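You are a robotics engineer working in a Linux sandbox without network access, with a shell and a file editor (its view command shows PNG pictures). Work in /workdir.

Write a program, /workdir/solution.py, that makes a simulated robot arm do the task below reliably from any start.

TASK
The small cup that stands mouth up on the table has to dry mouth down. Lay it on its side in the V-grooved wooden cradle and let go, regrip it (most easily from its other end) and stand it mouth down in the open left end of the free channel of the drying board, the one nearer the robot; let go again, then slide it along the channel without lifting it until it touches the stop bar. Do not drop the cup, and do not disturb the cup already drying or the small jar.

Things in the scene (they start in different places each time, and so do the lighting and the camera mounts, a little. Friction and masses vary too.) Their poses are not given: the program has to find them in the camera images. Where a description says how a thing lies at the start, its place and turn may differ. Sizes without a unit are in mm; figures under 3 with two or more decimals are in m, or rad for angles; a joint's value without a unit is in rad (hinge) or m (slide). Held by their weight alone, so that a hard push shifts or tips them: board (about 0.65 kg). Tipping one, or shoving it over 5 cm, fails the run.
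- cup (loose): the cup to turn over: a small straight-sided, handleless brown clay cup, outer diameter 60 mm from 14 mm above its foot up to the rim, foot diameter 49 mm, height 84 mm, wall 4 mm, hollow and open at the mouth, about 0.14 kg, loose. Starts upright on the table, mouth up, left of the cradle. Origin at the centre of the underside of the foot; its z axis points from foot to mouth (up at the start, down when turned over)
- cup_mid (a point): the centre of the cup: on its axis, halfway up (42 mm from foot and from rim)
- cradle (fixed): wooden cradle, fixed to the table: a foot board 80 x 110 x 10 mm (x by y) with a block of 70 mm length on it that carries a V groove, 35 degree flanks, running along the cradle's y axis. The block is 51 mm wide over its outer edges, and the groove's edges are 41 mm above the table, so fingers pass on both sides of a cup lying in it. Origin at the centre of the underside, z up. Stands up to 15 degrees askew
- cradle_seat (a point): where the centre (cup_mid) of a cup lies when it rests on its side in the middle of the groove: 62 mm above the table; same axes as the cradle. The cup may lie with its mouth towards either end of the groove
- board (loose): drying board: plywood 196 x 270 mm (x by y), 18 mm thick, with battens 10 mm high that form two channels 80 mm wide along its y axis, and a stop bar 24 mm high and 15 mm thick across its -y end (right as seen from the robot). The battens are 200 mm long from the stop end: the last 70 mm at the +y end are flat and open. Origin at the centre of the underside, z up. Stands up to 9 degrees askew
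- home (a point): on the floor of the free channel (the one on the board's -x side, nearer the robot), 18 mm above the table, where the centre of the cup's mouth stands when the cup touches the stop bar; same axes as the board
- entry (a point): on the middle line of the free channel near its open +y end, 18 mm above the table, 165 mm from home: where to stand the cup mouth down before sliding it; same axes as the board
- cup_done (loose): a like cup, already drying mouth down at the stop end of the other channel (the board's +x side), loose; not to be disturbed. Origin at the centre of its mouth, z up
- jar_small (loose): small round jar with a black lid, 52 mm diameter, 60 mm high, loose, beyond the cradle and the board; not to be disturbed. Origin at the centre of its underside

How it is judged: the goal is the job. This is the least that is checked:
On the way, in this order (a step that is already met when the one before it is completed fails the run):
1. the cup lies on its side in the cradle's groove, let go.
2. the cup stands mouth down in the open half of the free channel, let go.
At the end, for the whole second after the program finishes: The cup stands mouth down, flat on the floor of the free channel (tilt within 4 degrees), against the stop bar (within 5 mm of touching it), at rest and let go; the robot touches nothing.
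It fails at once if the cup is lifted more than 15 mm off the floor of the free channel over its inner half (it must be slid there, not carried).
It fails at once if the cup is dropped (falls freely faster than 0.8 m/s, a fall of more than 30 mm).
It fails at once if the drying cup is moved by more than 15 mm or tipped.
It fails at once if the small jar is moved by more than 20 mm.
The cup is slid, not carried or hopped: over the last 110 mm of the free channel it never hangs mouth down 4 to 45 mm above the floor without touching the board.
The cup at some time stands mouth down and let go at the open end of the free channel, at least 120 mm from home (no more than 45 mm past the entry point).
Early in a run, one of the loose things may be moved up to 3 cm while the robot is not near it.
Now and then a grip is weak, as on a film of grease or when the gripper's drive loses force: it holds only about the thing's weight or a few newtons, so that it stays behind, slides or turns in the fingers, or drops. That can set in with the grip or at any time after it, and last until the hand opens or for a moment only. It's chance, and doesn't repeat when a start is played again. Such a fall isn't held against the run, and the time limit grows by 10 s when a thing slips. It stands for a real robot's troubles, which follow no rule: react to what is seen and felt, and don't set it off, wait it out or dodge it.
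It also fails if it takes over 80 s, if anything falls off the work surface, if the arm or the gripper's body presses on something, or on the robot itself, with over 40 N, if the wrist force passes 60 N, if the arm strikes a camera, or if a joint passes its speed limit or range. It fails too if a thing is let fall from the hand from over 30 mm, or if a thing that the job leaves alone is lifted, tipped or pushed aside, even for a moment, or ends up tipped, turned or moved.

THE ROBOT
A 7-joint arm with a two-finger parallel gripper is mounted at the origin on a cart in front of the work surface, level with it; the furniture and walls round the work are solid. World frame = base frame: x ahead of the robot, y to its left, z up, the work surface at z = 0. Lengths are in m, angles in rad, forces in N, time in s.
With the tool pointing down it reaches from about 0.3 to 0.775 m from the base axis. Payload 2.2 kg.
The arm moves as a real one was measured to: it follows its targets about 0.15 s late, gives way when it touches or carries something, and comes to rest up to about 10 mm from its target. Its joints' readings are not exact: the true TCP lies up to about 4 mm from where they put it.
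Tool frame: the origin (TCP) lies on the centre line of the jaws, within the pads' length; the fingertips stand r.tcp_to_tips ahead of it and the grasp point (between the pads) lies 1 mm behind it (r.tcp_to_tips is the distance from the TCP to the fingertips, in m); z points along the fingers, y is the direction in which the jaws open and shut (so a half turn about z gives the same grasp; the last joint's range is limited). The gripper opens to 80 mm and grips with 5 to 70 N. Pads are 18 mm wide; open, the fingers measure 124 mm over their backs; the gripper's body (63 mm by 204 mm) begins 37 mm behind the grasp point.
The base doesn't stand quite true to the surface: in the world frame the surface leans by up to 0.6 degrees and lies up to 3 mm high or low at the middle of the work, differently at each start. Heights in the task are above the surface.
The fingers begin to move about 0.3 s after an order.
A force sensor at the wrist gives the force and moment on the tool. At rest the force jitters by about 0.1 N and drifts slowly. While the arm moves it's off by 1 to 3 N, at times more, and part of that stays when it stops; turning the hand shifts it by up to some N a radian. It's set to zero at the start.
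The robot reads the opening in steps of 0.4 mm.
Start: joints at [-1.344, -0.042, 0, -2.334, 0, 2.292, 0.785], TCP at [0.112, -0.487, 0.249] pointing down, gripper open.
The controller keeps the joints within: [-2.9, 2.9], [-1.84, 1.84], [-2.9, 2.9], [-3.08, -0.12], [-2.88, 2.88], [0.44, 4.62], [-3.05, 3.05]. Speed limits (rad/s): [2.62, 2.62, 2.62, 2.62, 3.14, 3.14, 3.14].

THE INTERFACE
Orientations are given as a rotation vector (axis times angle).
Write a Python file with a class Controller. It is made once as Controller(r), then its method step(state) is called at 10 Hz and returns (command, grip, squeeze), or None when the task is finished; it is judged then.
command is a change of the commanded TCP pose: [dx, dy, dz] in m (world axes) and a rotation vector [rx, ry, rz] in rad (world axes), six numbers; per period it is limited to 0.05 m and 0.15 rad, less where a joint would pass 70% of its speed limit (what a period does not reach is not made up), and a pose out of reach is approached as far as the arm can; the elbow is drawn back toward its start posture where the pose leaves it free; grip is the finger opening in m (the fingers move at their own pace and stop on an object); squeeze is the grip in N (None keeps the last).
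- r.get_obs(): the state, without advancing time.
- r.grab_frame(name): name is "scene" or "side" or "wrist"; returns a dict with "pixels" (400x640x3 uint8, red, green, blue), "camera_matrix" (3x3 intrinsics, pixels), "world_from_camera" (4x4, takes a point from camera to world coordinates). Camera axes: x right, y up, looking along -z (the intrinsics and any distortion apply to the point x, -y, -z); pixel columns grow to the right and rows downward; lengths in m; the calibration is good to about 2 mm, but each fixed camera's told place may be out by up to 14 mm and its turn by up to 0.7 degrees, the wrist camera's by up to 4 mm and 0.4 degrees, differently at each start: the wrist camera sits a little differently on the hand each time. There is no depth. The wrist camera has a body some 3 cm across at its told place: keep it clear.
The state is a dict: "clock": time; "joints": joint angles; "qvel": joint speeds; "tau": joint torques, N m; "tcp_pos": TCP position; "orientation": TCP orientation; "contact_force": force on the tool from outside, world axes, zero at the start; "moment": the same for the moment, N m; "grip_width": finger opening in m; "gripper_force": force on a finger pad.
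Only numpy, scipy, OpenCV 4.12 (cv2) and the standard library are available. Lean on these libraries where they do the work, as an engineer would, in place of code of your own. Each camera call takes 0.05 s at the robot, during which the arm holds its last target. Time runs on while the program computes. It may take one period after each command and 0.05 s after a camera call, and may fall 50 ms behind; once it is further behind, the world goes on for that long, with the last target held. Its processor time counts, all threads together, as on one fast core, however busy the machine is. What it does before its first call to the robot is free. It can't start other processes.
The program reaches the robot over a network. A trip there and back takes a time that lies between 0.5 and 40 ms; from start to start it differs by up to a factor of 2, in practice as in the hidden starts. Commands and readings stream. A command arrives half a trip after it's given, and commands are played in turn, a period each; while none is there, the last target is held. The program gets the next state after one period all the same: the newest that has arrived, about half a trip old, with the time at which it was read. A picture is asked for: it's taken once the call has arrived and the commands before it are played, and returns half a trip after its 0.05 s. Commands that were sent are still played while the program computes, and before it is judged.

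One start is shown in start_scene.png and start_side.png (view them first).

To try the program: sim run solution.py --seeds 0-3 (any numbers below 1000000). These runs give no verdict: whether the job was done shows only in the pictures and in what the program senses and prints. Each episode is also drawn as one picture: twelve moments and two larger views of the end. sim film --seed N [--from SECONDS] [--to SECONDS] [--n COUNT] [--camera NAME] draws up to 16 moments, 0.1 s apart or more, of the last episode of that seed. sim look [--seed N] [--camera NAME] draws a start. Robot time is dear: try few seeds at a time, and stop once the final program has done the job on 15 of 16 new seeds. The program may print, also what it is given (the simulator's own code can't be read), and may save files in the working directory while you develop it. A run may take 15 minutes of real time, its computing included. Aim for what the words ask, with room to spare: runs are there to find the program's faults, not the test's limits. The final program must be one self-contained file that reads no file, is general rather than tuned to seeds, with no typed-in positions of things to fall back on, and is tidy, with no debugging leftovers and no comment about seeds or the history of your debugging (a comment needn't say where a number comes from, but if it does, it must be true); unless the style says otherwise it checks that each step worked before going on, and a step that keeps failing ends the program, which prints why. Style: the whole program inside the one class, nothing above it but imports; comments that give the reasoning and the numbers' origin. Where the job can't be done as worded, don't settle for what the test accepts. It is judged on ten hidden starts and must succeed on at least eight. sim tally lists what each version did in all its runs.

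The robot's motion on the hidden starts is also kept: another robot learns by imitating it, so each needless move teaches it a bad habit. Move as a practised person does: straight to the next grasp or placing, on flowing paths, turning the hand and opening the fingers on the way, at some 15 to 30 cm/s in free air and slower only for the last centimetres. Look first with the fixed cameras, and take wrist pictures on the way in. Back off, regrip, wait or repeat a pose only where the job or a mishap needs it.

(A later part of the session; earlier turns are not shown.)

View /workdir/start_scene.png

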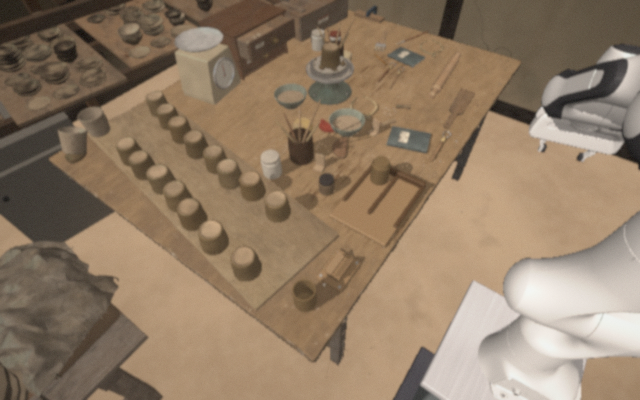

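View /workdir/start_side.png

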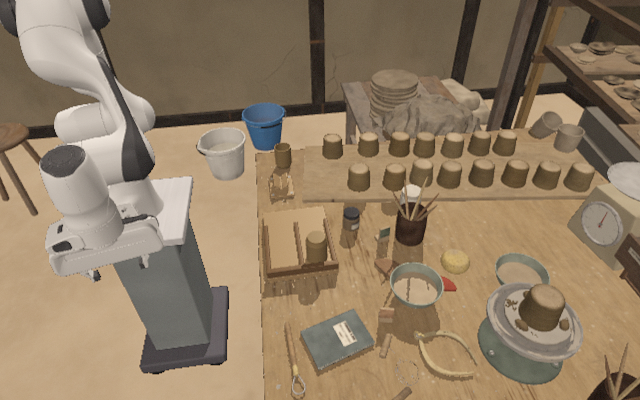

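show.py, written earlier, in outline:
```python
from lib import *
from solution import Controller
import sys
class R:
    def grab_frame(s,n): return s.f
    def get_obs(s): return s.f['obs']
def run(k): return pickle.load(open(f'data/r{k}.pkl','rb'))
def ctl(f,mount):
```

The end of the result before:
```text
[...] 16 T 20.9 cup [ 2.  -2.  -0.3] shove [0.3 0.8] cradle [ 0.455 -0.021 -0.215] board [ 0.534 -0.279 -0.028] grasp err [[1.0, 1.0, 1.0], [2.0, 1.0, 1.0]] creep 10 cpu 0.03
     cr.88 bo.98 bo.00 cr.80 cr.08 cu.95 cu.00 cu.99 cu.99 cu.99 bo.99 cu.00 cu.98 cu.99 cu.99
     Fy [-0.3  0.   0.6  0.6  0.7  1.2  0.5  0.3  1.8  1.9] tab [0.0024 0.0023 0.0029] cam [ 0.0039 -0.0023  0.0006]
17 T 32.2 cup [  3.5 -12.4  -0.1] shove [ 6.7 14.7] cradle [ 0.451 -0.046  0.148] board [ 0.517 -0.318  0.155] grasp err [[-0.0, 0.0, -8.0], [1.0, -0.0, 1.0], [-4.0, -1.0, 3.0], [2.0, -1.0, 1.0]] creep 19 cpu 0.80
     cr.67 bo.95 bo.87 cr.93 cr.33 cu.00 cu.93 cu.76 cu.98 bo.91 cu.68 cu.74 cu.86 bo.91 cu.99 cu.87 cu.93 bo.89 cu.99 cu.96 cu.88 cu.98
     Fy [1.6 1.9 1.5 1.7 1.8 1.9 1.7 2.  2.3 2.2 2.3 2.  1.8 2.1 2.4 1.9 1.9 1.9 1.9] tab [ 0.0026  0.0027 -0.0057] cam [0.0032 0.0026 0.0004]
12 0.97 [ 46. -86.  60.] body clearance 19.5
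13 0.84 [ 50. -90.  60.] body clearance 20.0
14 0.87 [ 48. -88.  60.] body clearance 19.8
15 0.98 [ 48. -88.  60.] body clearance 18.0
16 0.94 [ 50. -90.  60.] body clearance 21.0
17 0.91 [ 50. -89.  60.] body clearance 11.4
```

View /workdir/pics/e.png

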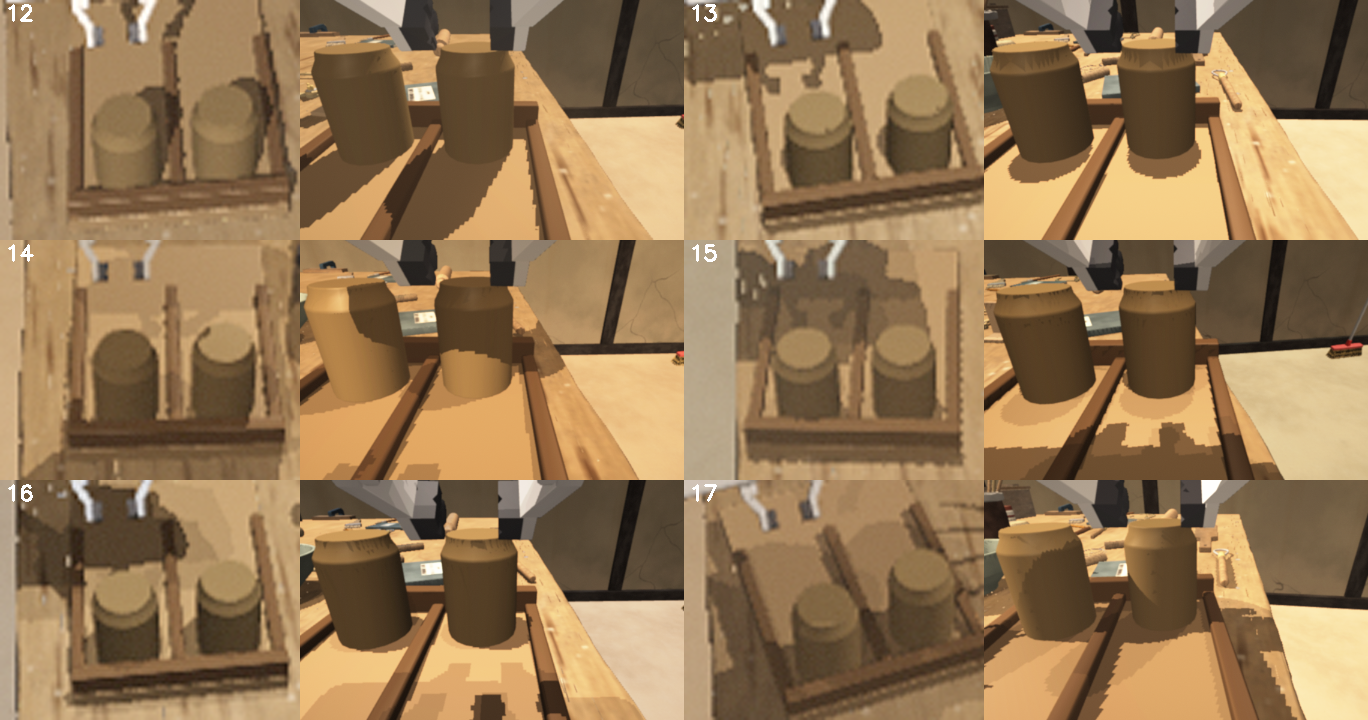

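```bash
cd /workdir; python3 show.py 15 l 4.4 6.9; python3 show.py 17 t; python3 show.py 17 l 4.4 6.7;  python3 show.py 17 l 26 31.6; python3 -c "
from show import *
for k in (13,14,15,17):
  L=run(k)[0];l=max(L,key=lambda l:np.linalg.norm(l['contact_force']));print(k,l['clock'],l['ph'],l['contact_force'])"; python3 show.py 17 p 0 8
```

View /workdir/pics/o.png

```text
4.44 pick/move      [446.6  50.5 183.6] e [ -2.1 -73.5  35.2] [  8. -39.] F [-0.3  1.2 -0.5] g 80.1 0 
4.54 pick/move      [445.7  78.8 174.6] e [ -1.2 -69.9  42.7] [  9. -40.] F [2.  3.8 0.2] g 80.1 0 
4.64 pick/move      [444.9 106.8 162.8] e [  0.5 -65.7  49.1] [ 10. -40.] F [1.6 2.8 1.3] g 80.1 0 
4.80 pick/move      [443.3 143.3 139.3] e [  1.  -44.7  39.5] [ 10. -40.] F [0.3 3.6 0.3] g 80.1 0 
4.90 pick/move      [443.3 157.3 126.9] e [  2.6 -41.   37.3] [ 10. -40.] F [0.9 1.4 0.5] g 80.1 0 
5.00 pick/move      [442.3 173.  113.8] e [ -4.5 -28.3  31.8] [ 10. -40.] F [2.1 1.7 0.6] g 80.1 0 
5.17 pick/move      [441.  193.5  94.5] e [ -9.2 -10.   17.8] [ 10. -40.] F [-1.5 -0.9 14.4] g 80.1 9 
5.27 pick/move      [448.  196.1  94.1] e [-4.2 -9.2 21.2] [ 10. -40.] F [1.7 0.5 4. ] g 80.1 2 
5.37 pick/move      [453.9 196.9  92.3] e [ 0.5 -9.7 22.1] [ 10. -40.] F [ 3.4 -0.1  8.1] g 80.1 4 
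5.47 pick/move      [459.1 198.1  90. ] e [ 4.9 -8.8 20.9] [ 10. -40.] F [4.1 0.2 7.5] g 80.1 3 
5.57 pick           [458.  199.3  82.6] e [ 2.4 -6.9 13.5] [ 10. -40.] F [2.2 1.4 2.6] g 80.1 0 
5.67 pick           [453.3 201.1  71.3] e [-2.3 -5.   2.3] [ 10. -40.] F [-0.3  2.  -0.5] g 80.1 0 
5.77 pick           [451.5 203.3  63.6] e [-4.1 -2.9 -5.5] [ 10. -40.] F [ 0.1  1.1 -0.2] g 80.1 0 
5.87 pick           [452.7 205.   61.2] e [-2.9 -1.2 -7.9] [ 10. -40.] F [0.9 0.4 0.7] g 80.1 0 
5.97 pick           [454.9 206.1  62. ] e [-0.7 -0.1 -7.1] [ 10. -40.] F [0.8 1.  0.1] g 74.5 0 
6.07 pick           [456.1 207.   62.9] e [ 0.5  0.8 -6.2] [ 10. -40.] F [0.9 1.3 0.7] g 65.0 0 
6.17 pick           [456.3 207.1  63. ] e [ 0.7  1.  -6.1] [ 10. -40.] F [1.1 0.2 3.2] g 55.2 3 
6.27 pick           [457.7 207.4  63.7] e [ 2.1  1.2 -5.4] [ 10. -40.] F [ 0.9 -0.1  5.1] g 45.4 5 
6.37 pick           [458.3 207.5  64. ] e [ 2.7  1.3 -5.1] [ 10. -40.] F [0.7 0.  3.1] g 35.2 4 
6.47 pick           [458.3 207.5  64. ] e [ 2.7  1.3 -5.1] [ 10. -40.] F [0.5 0.8 0.9] g 25.3 2 
6.57 pick           [458.2 207.5  64. ] e [ 2.6  1.3 -5.1] [ 10. -40.] F [ 0.4  1.  -0.2] g 15.1 2 
6.67 pick           [457.8 207.5  63.8] e [ 2.2  1.4 -5.3] [ 10. -40.] F [-0.1  1.2 -0.3] g 5.3 16 
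6.77 pick           [458.  207.5  63.6] e [ 2.4  1.3 -5.5] [ 10. -40.] F [-0.2  1.2  1.9] g 3.8 42 
6.87 look_again/wait [457.8 208.1  63.7] e [ 2.2  1.9 -5.3] [ 10. -40.] F [0.2 0.6 2.7] g 3.8 42 
0.00    fit board scene 1 [ 0.4994 -0.3147  0.      0.1218  0.    ] tab [-0.0001 -0.0004 -0.0002] cam [0.0031 0.0022 0.0005] [0.]
0.00    fit board side 2 [ 0.5097 -0.3124  0.      0.1342  0.    ] tab [ 0.0004 -0.0005  0.0004] cam [0.0031 0.0022 0.0005] [0.]
0.00    fit cradle scene 1 [ 0.4443 -0.0465  0.      0.1503  0.    ] tab [ 0.0003 -0.0004  0.0005] cam [0.0031 0.0022 0.0005] [0.]
0.00    fit cradle side 2 [ 0.4442 -0.0476  0.      0.1463  0.    ] tab [ 0.0003 -0.001   0.0024] cam [0.0031 0.0022 0.0005] [0.]
0.00    fit cup scene 1 [0.4385 0.1398 0.042  0.1463 0.    ] tab [ 0.0002 -0.0009  0.0021] cam [0.0031 0.0022 0.0005] [0.]
0.00    fit cup side 2 [0.4387 0.1407 0.042  0.1463 0.    ] tab [ 0.0002 -0.0009  0.0013] cam [0.0031 0.0022 0.0005] [0.]
2.97 search cradle [3] 0.67 [ 0.4527 -0.0422  0.      0.1472  0.    ]
2.97    fit cradle wrist 3 [ 0.4508 -0.0449  0.      0.152   0.    ] tab [ 0.0021 -0.0014  0.0014] cam [0.0031 0.0023 0.0003] [0.0344]
2.97 search board [3] 0.95 [ 0.5202 -0.3103  0.      0.1325  0.    ]
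2.97    fit board wrist 3 [ 0.5182 -0.3074  0.      0.126   0.    ] tab [ 0.0039  0.0006 -0.003 ] cam [0.0033 0.0023 0.0004] [0.0414]
3.33 search board [4] 0.87 [ 0.5142 -0.3034  0.      0.126   0.    ]
3.33    fit board side 4 [ 0.5173 -0.3087  0.      0.1215  0.    ] tab [ 0.0037 -0.0002 -0.0037] cam [0.0034 0.0023 0.0004] [0.1064]
3.69 search cradle [5] 0.93 [ 0.4511 -0.0465  0.      0.146   0.    ]
3.69    fit cradle wrist 5 [ 0.4515 -0.0465  0.      0.1468  0.    ] tab [ 0.0038 -0.0002 -0.0034] cam [0.0034 0.0023 0.0004] [0.1161]
4.26 search cradle [6] 0.33 [ 0.4515 -0.0425  0.      0.1468  0.    ]
4.26 search cup [6] 1.00 [0.4454 0.1408 0.042  0.1463 0.    ]
4.26    fit cup wrist 6 [0.4457 0.143  0.0418 0.1463 0.    ] tab [ 0.0034  0.0002 -0.0046] cam [0.0033 0.0023 0.0004] [0.1379]
4.72 search cup [7] 0.93 [0.4617 0.131  0.0418 0.1463 0.    ]
4.72    fit cup wrist 7 [0.4619 0.1308 0.0415 0.1463 0.    ] tab [ 0.0031  0.0004 -0.0054] cam [0.0032 0.0023 0.0004] [0.1542]
9.38 search cup [8, 8, 9, 10] 0.76 [0.5179 0.1348 0.03   4.5728 1.5708]
9.38    fit cup wrist 8 [0.5162 0.1359 0.0301 4.5282 1.4771] tab [ 0.0031  0.0008 -0.0053] cam [0.0032 0.0023 0.0004] [0.1541]
9.38    fit cup side 9 [0.516  0.1358 0.0328 4.5282 1.4501] tab [ 0.0031  0.0014 -0.0055] cam [0.0032 0.0024 0.0003] [0.1833]
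9.38    fit cup scene 10 [0.5153 0.1352 0.0361 4.5233 1.4282] tab [ 0.0026  0.0018 -0.006 ] cam [0.0032 0.0024 0.0003] [0.0689]
12.22 search cup [11] 0.98 [ 0.5193  0.1352  0.0361 -1.7599  1.4282]
12.22    fit cup wrist 11 [ 0.5189  0.1338  0.0359 -1.7599  1.4282] tab [ 0.0025  0.0024 -0.0063] cam [0.0032 0.0025 0.0003] [0.0845]
13.29 search board [12] 0.91 [ 0.5175 -0.3128  0.      0.1229  0.    ]
13.29    fit board side 12 [ 0.517  -0.3186  0.      0.156   0.    ] tab [ 0.0026  0.0025 -0.0062] cam [0.0032 0.0025 0.0003] [0.0808]
14.06 search cup [13, 14] 0.68 [ 0.5205  0.1354  0.0387 -1.7456  1.4166]
14.06 search cup [13, 14] 0.74 [ 0.5208  0.1353  0.0424 -1.7456  1.1373]
16.38 search cup [15] 0.86 [ 0.5149  0.1338  0.0359 -1.7599  1.4282]
16.38    fit cup wrist 15 [ 0.5163  0.1323  0.0361 -1.7599  1.4282] tab [ 0.0027  0.0028 -0.0057] cam [0.0032 0.0025 0.0003] [0.08]
16.95 search board [16] 0.91 [ 0.5169 -0.3146  0.      0.1558  0.    ]
16.95    fit board side 16 [ 0.5166 -0.3178  0.      0.1579  0.    ] tab [ 0.0027  0.0028 -0.0056] cam [0.0033 0.0025 0.0003] [0.0776]
16.95    fit board side 16 [ 0.5168 -0.3183  0.      0.1565  0.    ] tab [ 0.0027  0.0028 -0.0056] cam [0.0033 0.0025 0.0003] [0.0792]
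17.91 search cup [17] 0.99 [ 0.5271  0.1136  0.0837 -1.5718  1.4132]
18.98 search cup [18] 0.87 [ 0.4713  0.007   0.1143 -0.4077  1.5256]
21.64 search cup [19] 0.93 [ 0.4511 -0.0421  0.062   0.148   1.5708]
21.64    fit cup wrist 19 [ 0.4525 -0.0418  0.0612  0.148   1.5708] tab [ 0.0023  0.0036 -0.0053] cam [0.0033 0.0026 0.0003] [0.0703]
23.10 search board [20] 0.89 [ 0.5168 -0.3143  0.      0.1563  0.    ]
23.10    fit board side 20 [ 0.5169 -0.317   0.      0.1514  0.    ] tab [ 0.0023  0.0035 -0.0052] cam [0.0033 0.0026 0.0003] [0.0681]
23.10    fit board side 20 [ 0.5168 -0.318   0.      0.1548  0.    ] tab [ 0.0023  0.0035 -0.0052] cam [0.0033 0.0026 0.0003] [0.0695]
24.16 search cup [21] 0.99 [ 0.4604 -0.0803  0.1115  0.1493  1.8321]
24.93 search cup [22] 0.96 [ 0.4507 -0.1879  0.1006  0.1514  2.6683]
27.59 search cup [23] 0.88 [ 0.4638 -0.2469  0.06    0.1548  3.1416]
27.59    fit cup wrist 23 [ 0.4633 -0.2508  0.0605  0.1548  3.1416] tab [ 0.0026  0.0028 -0.006 ] cam [0.0032 0.0026 0.0004] [0.0665]
32.25 search cup [24] 0.98 [ 0.4893 -0.422   0.06    0.1549  3.1416]
32.25    fit cup wrist 24 [ 0.4907 -0.4257  0.0599  0.1549  3.1416] tab [ 0.0026  0.0027 -0.0057] cam [0.0032 0.0026 0.0004] [0.0656]
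4.42 pick/move      [449.8  60.3 147.9] e [ -0.5 -48.3  40.3] [  8. -40.] F [ 0.7  1.8 -0.9] g 80.1 0 
4.52 pick/move      [449.8  74.5 136.2] e [  1.  -46.4  40.4] [  8. -40.] F [ 1.  -0.1  0.9] g 80.1 0 
4.62 pick/move      [448.7  91.8 122.5] e [  1.1 -37.3  35.3] [  8. -40.] F [-0.1 -0.   0.5] g 80.1 0 
4.72 pick/move      [447.1 109.  107.8] e [ -6.2 -20.9  27. ] [  8. -40.] F [-0.8  1.1  0.9] g 80.1 0 
4.88 pick/move      [451.8 124.   96.3] e [-4.9 -6.8 20. ] [  8. -40.] F [ 1.3 -0.3  5.8] g 80.1 3 
4.97 pick/move      [456.2 124.2  95.3] e [-2.4 -7.4 22.2] [  8. -40.] F [ 0.3 -0.4  8.2] g 80.1 4 
5.08 pick/move      [461.3 124.2  93.6] e [ 1.5 -8.2 22.6] [  8. -40.] F [ 2.2 -0.8 10.8] g 80.1 6 
5.17 pick           [464.3 124.6  89.9] e [ 2.4 -6.2 18.9] [  8. -40.] F [ 1.3 -0.   4. ] g 80.1 2 
5.28 pick           [460.4 125.9  79.1] e [-1.4 -4.9  8.2] [  8. -40.] F [0.4 0.4 1.8] g 80.1 0 
5.38 pick           [457.  127.7  68.2] e [-4.8 -3.1 -2.7] [  8. -40.] F [ 1.3  0.7 -1.4] g 80.1 0 
5.47 pick           [457.3 129.   62.7] e [-4.6 -1.9 -8.2] [  8. -40.] F [ 0.6 -0.4 -1.1] g 80.1 0 
5.58 pick           [459.3 129.9  62.1] e [-2.6 -0.9 -8.8] [  8. -40.] F [-0.3  0.2 -0.6] g 74.5 0 
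5.67 pick           [461.1 130.7  63.1] e [-0.7 -0.1 -7.8] [  8. -40.] F [0.5 0.4 0.4] g 65.0 0 
5.78 pick           [461.4 130.9  63.2] e [-0.5  0.  -7.7] [  8. -40.] F [-0.2 -0.4  1.7] g 55.2 2 
5.88 pick           [461.4 130.9  63.3] e [-0.4  0.1 -7.6] [  8. -40.] F [0.  0.3 0.6] g 45.4 1 
5.97 pick           [461.5 130.9  63.3] e [-0.4  0.1 -7.6] [  8. -40.] F [-0.3  0.2  0.2] g 35.2 1 
6.08 pick           [461.5 130.9  63.3] e [-0.4  0.1 -7.6] [  8. -40.] F [-0.5  0.6  0.5] g 25.3 2 
6.17 pick           [461.5 130.9  63.3] e [-0.4  0.1 -7.6] [  8. -40.] F [-0.1  0.2  0.1] g 15.1 2 
6.28 pick           [461.4 131.1  63.3] e [-0.4  0.2 -7.6] [  8. -40.] F [ 0.2  0.5 -1.4] g 5.3 2 
6.38 pick           [461.6 131.   63.2] e [-0.2  0.1 -7.7] [  8. -40.] F [-0.1  0.1 -1.5] g 3.8 39 
6.47 look_again/wait [461.6 131.   63.2] e [-0.2  0.2 -7.7] [  8. -40.] F [ 0.2  0.3 -1.3] g 3.8 39 
6.58 look_again/wait [461.6 131.   63.2] e [-0.2  0.2 -7.7] [  8. -40.] F [-0.1  0.5 -1.3] g 3.8 39 
6.67 look_again/wait [461.6 131.   63.2] e [-0.2  0.2 -7.7] [  8. -40.] F [ 0.1  0.1 -1.1] g 3.8 39 
26.09 carry/set_down [ 463.3 -249.1   90.3] e [3.8 0.  6. ] [ 9. 39.] F [0.5 0.4 1.2] g 60.1 40 
26.19 carry/set_down [ 463.2 -249.9   90.3] e [ 3.7 -0.8  8. ] [ 9. 39.] F [0.1 0.7 1.8] g 60.1 40 
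26.29 carry/set_down [ 463.  -250.3   90.2] e [ 3.6 -1.2  9.9] [ 9. 39.] F [0.6 1.1 3.6] g 60.1 40 
26.39 carry/set_down/let_go [ 462.9 -250.5   90.1] e [ 3.5 -1.4  3. ] [ 9. 39.] F [0.4 1.4 5.8] g 60.1 40 
26.49 carry/set_down/let_go [ 462.9 -250.7   90. ] e [ 3.4 -1.6  2.9] [ 9. 39.] F [-0.3  1.7  6.7] g 60.1 40 
26.59 carry/set_down/let_go [ 462.9 -250.9   90.1] e [ 3.5 -1.8  3. ] [ 9. 39.] F [0.2 1.2 4. ] g 60.1 40 
26.69 carry/set_down/let_go [ 462.9 -250.9   90.1] e [ 3.4 -1.8  3. ] [ 9. 39.] F [0.3 1.3 4.1] g 60.1 40 
26.79 slide/move     [ 462.3 -251.4   89.6] e [ 3.7 -7.6  1.9] [ 9. 40.] F [ 0.4  0.5 -0. ] g 65.4 0 
26.89 slide/move     [ 461.6 -251.5   88.4] e [  4.6 -18.3   0.3] [ 9. 41.] F [0.4 0.  0.3] g 74.8 0 
26.99 slide/move     [ 461.5 -250.2   87.6] e [  6.8 -31.7   1.5] [ 9. 44.] F [ 0.6 -1.   0.7] g 79.4 0 
27.09 slide/move     [ 460.9 -243.5   85.4] e [  7.7 -34.5   4. ] [ 9. 45.] F [ 1.  -2.2  0.7] g 79.8 0 
27.19 slide/move     [ 459.2 -230.1   81.2] e [  6.8 -25.9   5.9] [ 9. 46.] F [ 1.  -0.4 -0.1] g 80.1 0 
27.29 slide/move     [ 456.8 -214.3   77.2] e [  4.7 -12.1   7.2] [ 9. 46.] F [0.3 0.7 0.3] g 80.1 0 
27.39 slide/move     [ 454.2 -203.9   74.7] e [ 2.1 -2.2  8.7] [ 9. 46.] F [0.7 0.5 0.3] g 80.1 0 
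27.49 slide/move     [ 451.8 -201.    72.7] e [-0.3  0.5  9.5] [ 9. 46.] F [-0.   0.6 -0.3] g 74.5 0 
27.59 slide/wait     [ 450.  -202.1   70.2] e [-2.  -0.6  7. ] [ 9. 46.] F [-0.1 -0.3 -0. ] g 65.0 0 
27.75 slide/move     [ 448.1 -202.6   66.3] e [-4.9  4.9  3.1] [ 9. 46.] F [-0.6  0.  -0.2] g 49.5 0 
27.85 slide/move     [ 447.8 -202.7   65.7] e [-7.  16.7  2.3] [ 9. 46.] F [ 0.1 -0.  -0.3] g 39.3 0 
27.95 slide/move     [ 449.2 -204.2   66.7] e [-8.  30.   3.2] [ 9. 46.] F [0.2 0.3 0.5] g 29.5 0 
28.05 slide/move     [ 451.3 -211.5   68.7] e [-8.2 37.5  5. ] [ 9. 46.] F [0.4 1.6 0. ] g 24.6 0 
28.15 slide/move     [ 453.1 -225.6   70.5] e [-8.6 38.2  6.8] [ 9. 46.] F [-0.3  2.2 -0.1] g 24.2 0 
28.25 slide/move     [ 455.1 -242.4   71.4] e [-9.  36.2  7.5] [ 9. 46.] F [ 0.9  0.6 -0.5] g 24.2 0 
28.35 slide/move     [ 457.7 -258.    71. ] e [-8.8 35.4  6.9] [ 9. 46.] F [ 0.1  0.6 -0.5] g 24.2 0 
28.45 slide/move     [ 460.6 -272.8   70.7] e [-8.1 35.5  6.5] [ 9. 46.] F [ 0.2 -0.4  0.7] g 23.8 0 
28.55 slide/move     [ 463.8 -287.    70.6] e [-7.2 36.1  6.3] [ 9. 46.] F [ 0.1 -0.4  0.4] g 23.8 0 
28.65 slide/move     [ 466.8 -301.2   70.6] e [-6.6 36.7  6.1] [ 9. 46.] F [-0.5  1.2  1.5] g 23.8 0 
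28.75 slide/move     [ 469.5 -315.6   70.5] e [-5.7 34.3  6. ] [ 9. 46.] F [-0.1  1.   1.1] g 23.8 0 
28.85 slide/move     [ 472.  -330.1   70.4] e [-4.6 28.3  5.7] [ 9. 46.] F [-0.7  0.5  0. ] g 23.8 0 
28.95 slide/move     [ 474.1 -343.6   69.9] e [-3.4 20.7  5.2] [ 9. 46.] F [-0.1 -0.1 -0.5] g 23.8 0 
29.05 slide/move     [ 475.8 -354.2   68.8] e [-2.3 14.2  4.1] [ 9. 46.] F [ 1.3 -0.4  0.3] g 23.8 0 
29.15 slide/move     [ 477.3 -361.3   67.5] e [-1.3 10.   2.7] [ 9. 46.] F [1.  0.7 0.1] g 23.8 0 
29.25 slide/move     [ 478.6 -365.6   66.1] e [-0.   5.9  1.4] [ 9. 46.] F [0.2 1.7 1.2] g 24.2 1 
29.35 slide          [ 479.8 -367.9   65.8] e [1.  4.6 1. ] [ 9. 46.] F [0.2 1.6 1.9] g 24.2 1 
29.45 slide          [ 480.4 -369.3   65.8] e [1.4 4.2 1. ] [ 9. 46.] F [-0.   1.9  2. ] g 24.2 1 
29.55 slide          [ 480.5 -369.9   65.8] e [1.4 4.5 1.1] [ 9. 46.] F [0.1 1.5 2. ] g 24.2 1 
29.65 slide          [ 480.7 -370.4   65.8] e [1.5 5.  1. ] [ 9. 46.] F [0.3 1.7 2. ] g 24.2 1 
29.75 slide          [ 480.9 -371.1   65.8] e [1.5 5.3 1. ] [ 9. 46.] F [-0.1  1.8  2.1] g 24.2 1 
29.85 slide          [ 481.2 -372.    65.9] e [1.7 5.4 1.1] [ 9. 46.] F [0.4 1.9 2.1] g 24.2 1 
29.95 slide          [ 481.4 -372.9   65.8] e [1.7 5.5 1. ] [ 9. 46.] F [0.1 1.7 1.9] g 24.2 1 
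30.05 slide          [ 481.7 -373.9   65.8] e [1.8 5.5 1. ] [ 9. 46.] F [-0.2  2.   1.8] g 24.2 1 
30.15 slide          [ 481.9 -374.9   65.8] e [1.9 5.5 1. ] [ 9. 46.] F [0.4 2.3 1.8] g 24.2 1 
30.25 slide          [ 482.1 -375.8   65.8] e [1.9 5.6 1. ] [ 9. 46.] F [0.4 2.2 1.8] g 24.2 1 
30.35 slide          [ 482.3 -376.7   65.8] e [1.9 5.6 1. ] [ 9. 46.] F [-0.   2.3  2.1] g 24.2 1 
30.45 slide          [ 482.4 -377.7   65.8] e [2.  5.6 1. ] [ 9. 46.] F [0. 2. 2.] g 24.2 1 
30.55 slide          [ 482.6 -378.6   65.8] e [2.  5.7 1. ] [ 9. 46.] F [0.2 1.8 2. ] g 24.2 1 
30.65 slide          [ 482.8 -379.6   65.8] e [2.  5.7 0.9] [ 9. 46.] F [0.5 2.1 1.9] g 24.2 1 
30.75 slide          [ 482.9 -380.6   65.7] e [2.  5.7 0.9] [ 9. 46.] F [0.2 2.4 2.2] g 24.2 1 
30.85 slide          [ 483.1 -381.5   65.7] e [2.  5.7 0.8] [ 9. 46.] F [0.3 1.9 1.5] g 24.2 1 
30.95 slide          [ 483.2 -382.5   65.7] e [2.  5.7 0.8] [ 9. 46.] F [0.1 1.9 1.4] g 24.2 1 
31.05 slide          [ 483.3 -383.5   65.6] e [1.9 5.8 0.7] [ 9. 46.] F [0.1 1.9 1.7] g 24.2 1 
31.15 slide          [ 483.5 -384.5   65.6] e [ 3.6 -5.1  0.8] [ 9. 46.] F [-0.   1.9  1.4] g 24.2 1 
31.25 slide/move     [ 483.6 -385.4   65.5] e [  4.7 -11.9  -0. ] [ 9. 46.] F [0.3 1.4 1.8] g 24.2 1 
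31.35 slide/move     [ 484.2 -383.7   64.5] e [  6.9 -20.7  -6.4] [ 9. 46.] F [-0.6 -0.7  1.3] g 23.8 0 
31.45 slide/move     [ 484.8 -378.4   61.8] e [  9.4 -27.3 -22.4] [ 9. 46.] F [-0.2 -0.3  0.4] g 23.8 0 
31.55 slide/move     [ 485.2 -372.1   59. ] e [ 11.  -29.4 -40.2] [ 9. 46.] F [ 0.6  0.3 -0.8] g 23.8 0 
13 15.675 carry/move [-2.6449  2.7124 11.5513]
14 16.25 carry/set_down/let_go [-5.1754  1.8753 12.6492]
15 5.1667 pick/move [-1.4715 -0.8917 14.3668]
17 5.075 pick/move [ 2.1653 -0.7905 10.7905]
```

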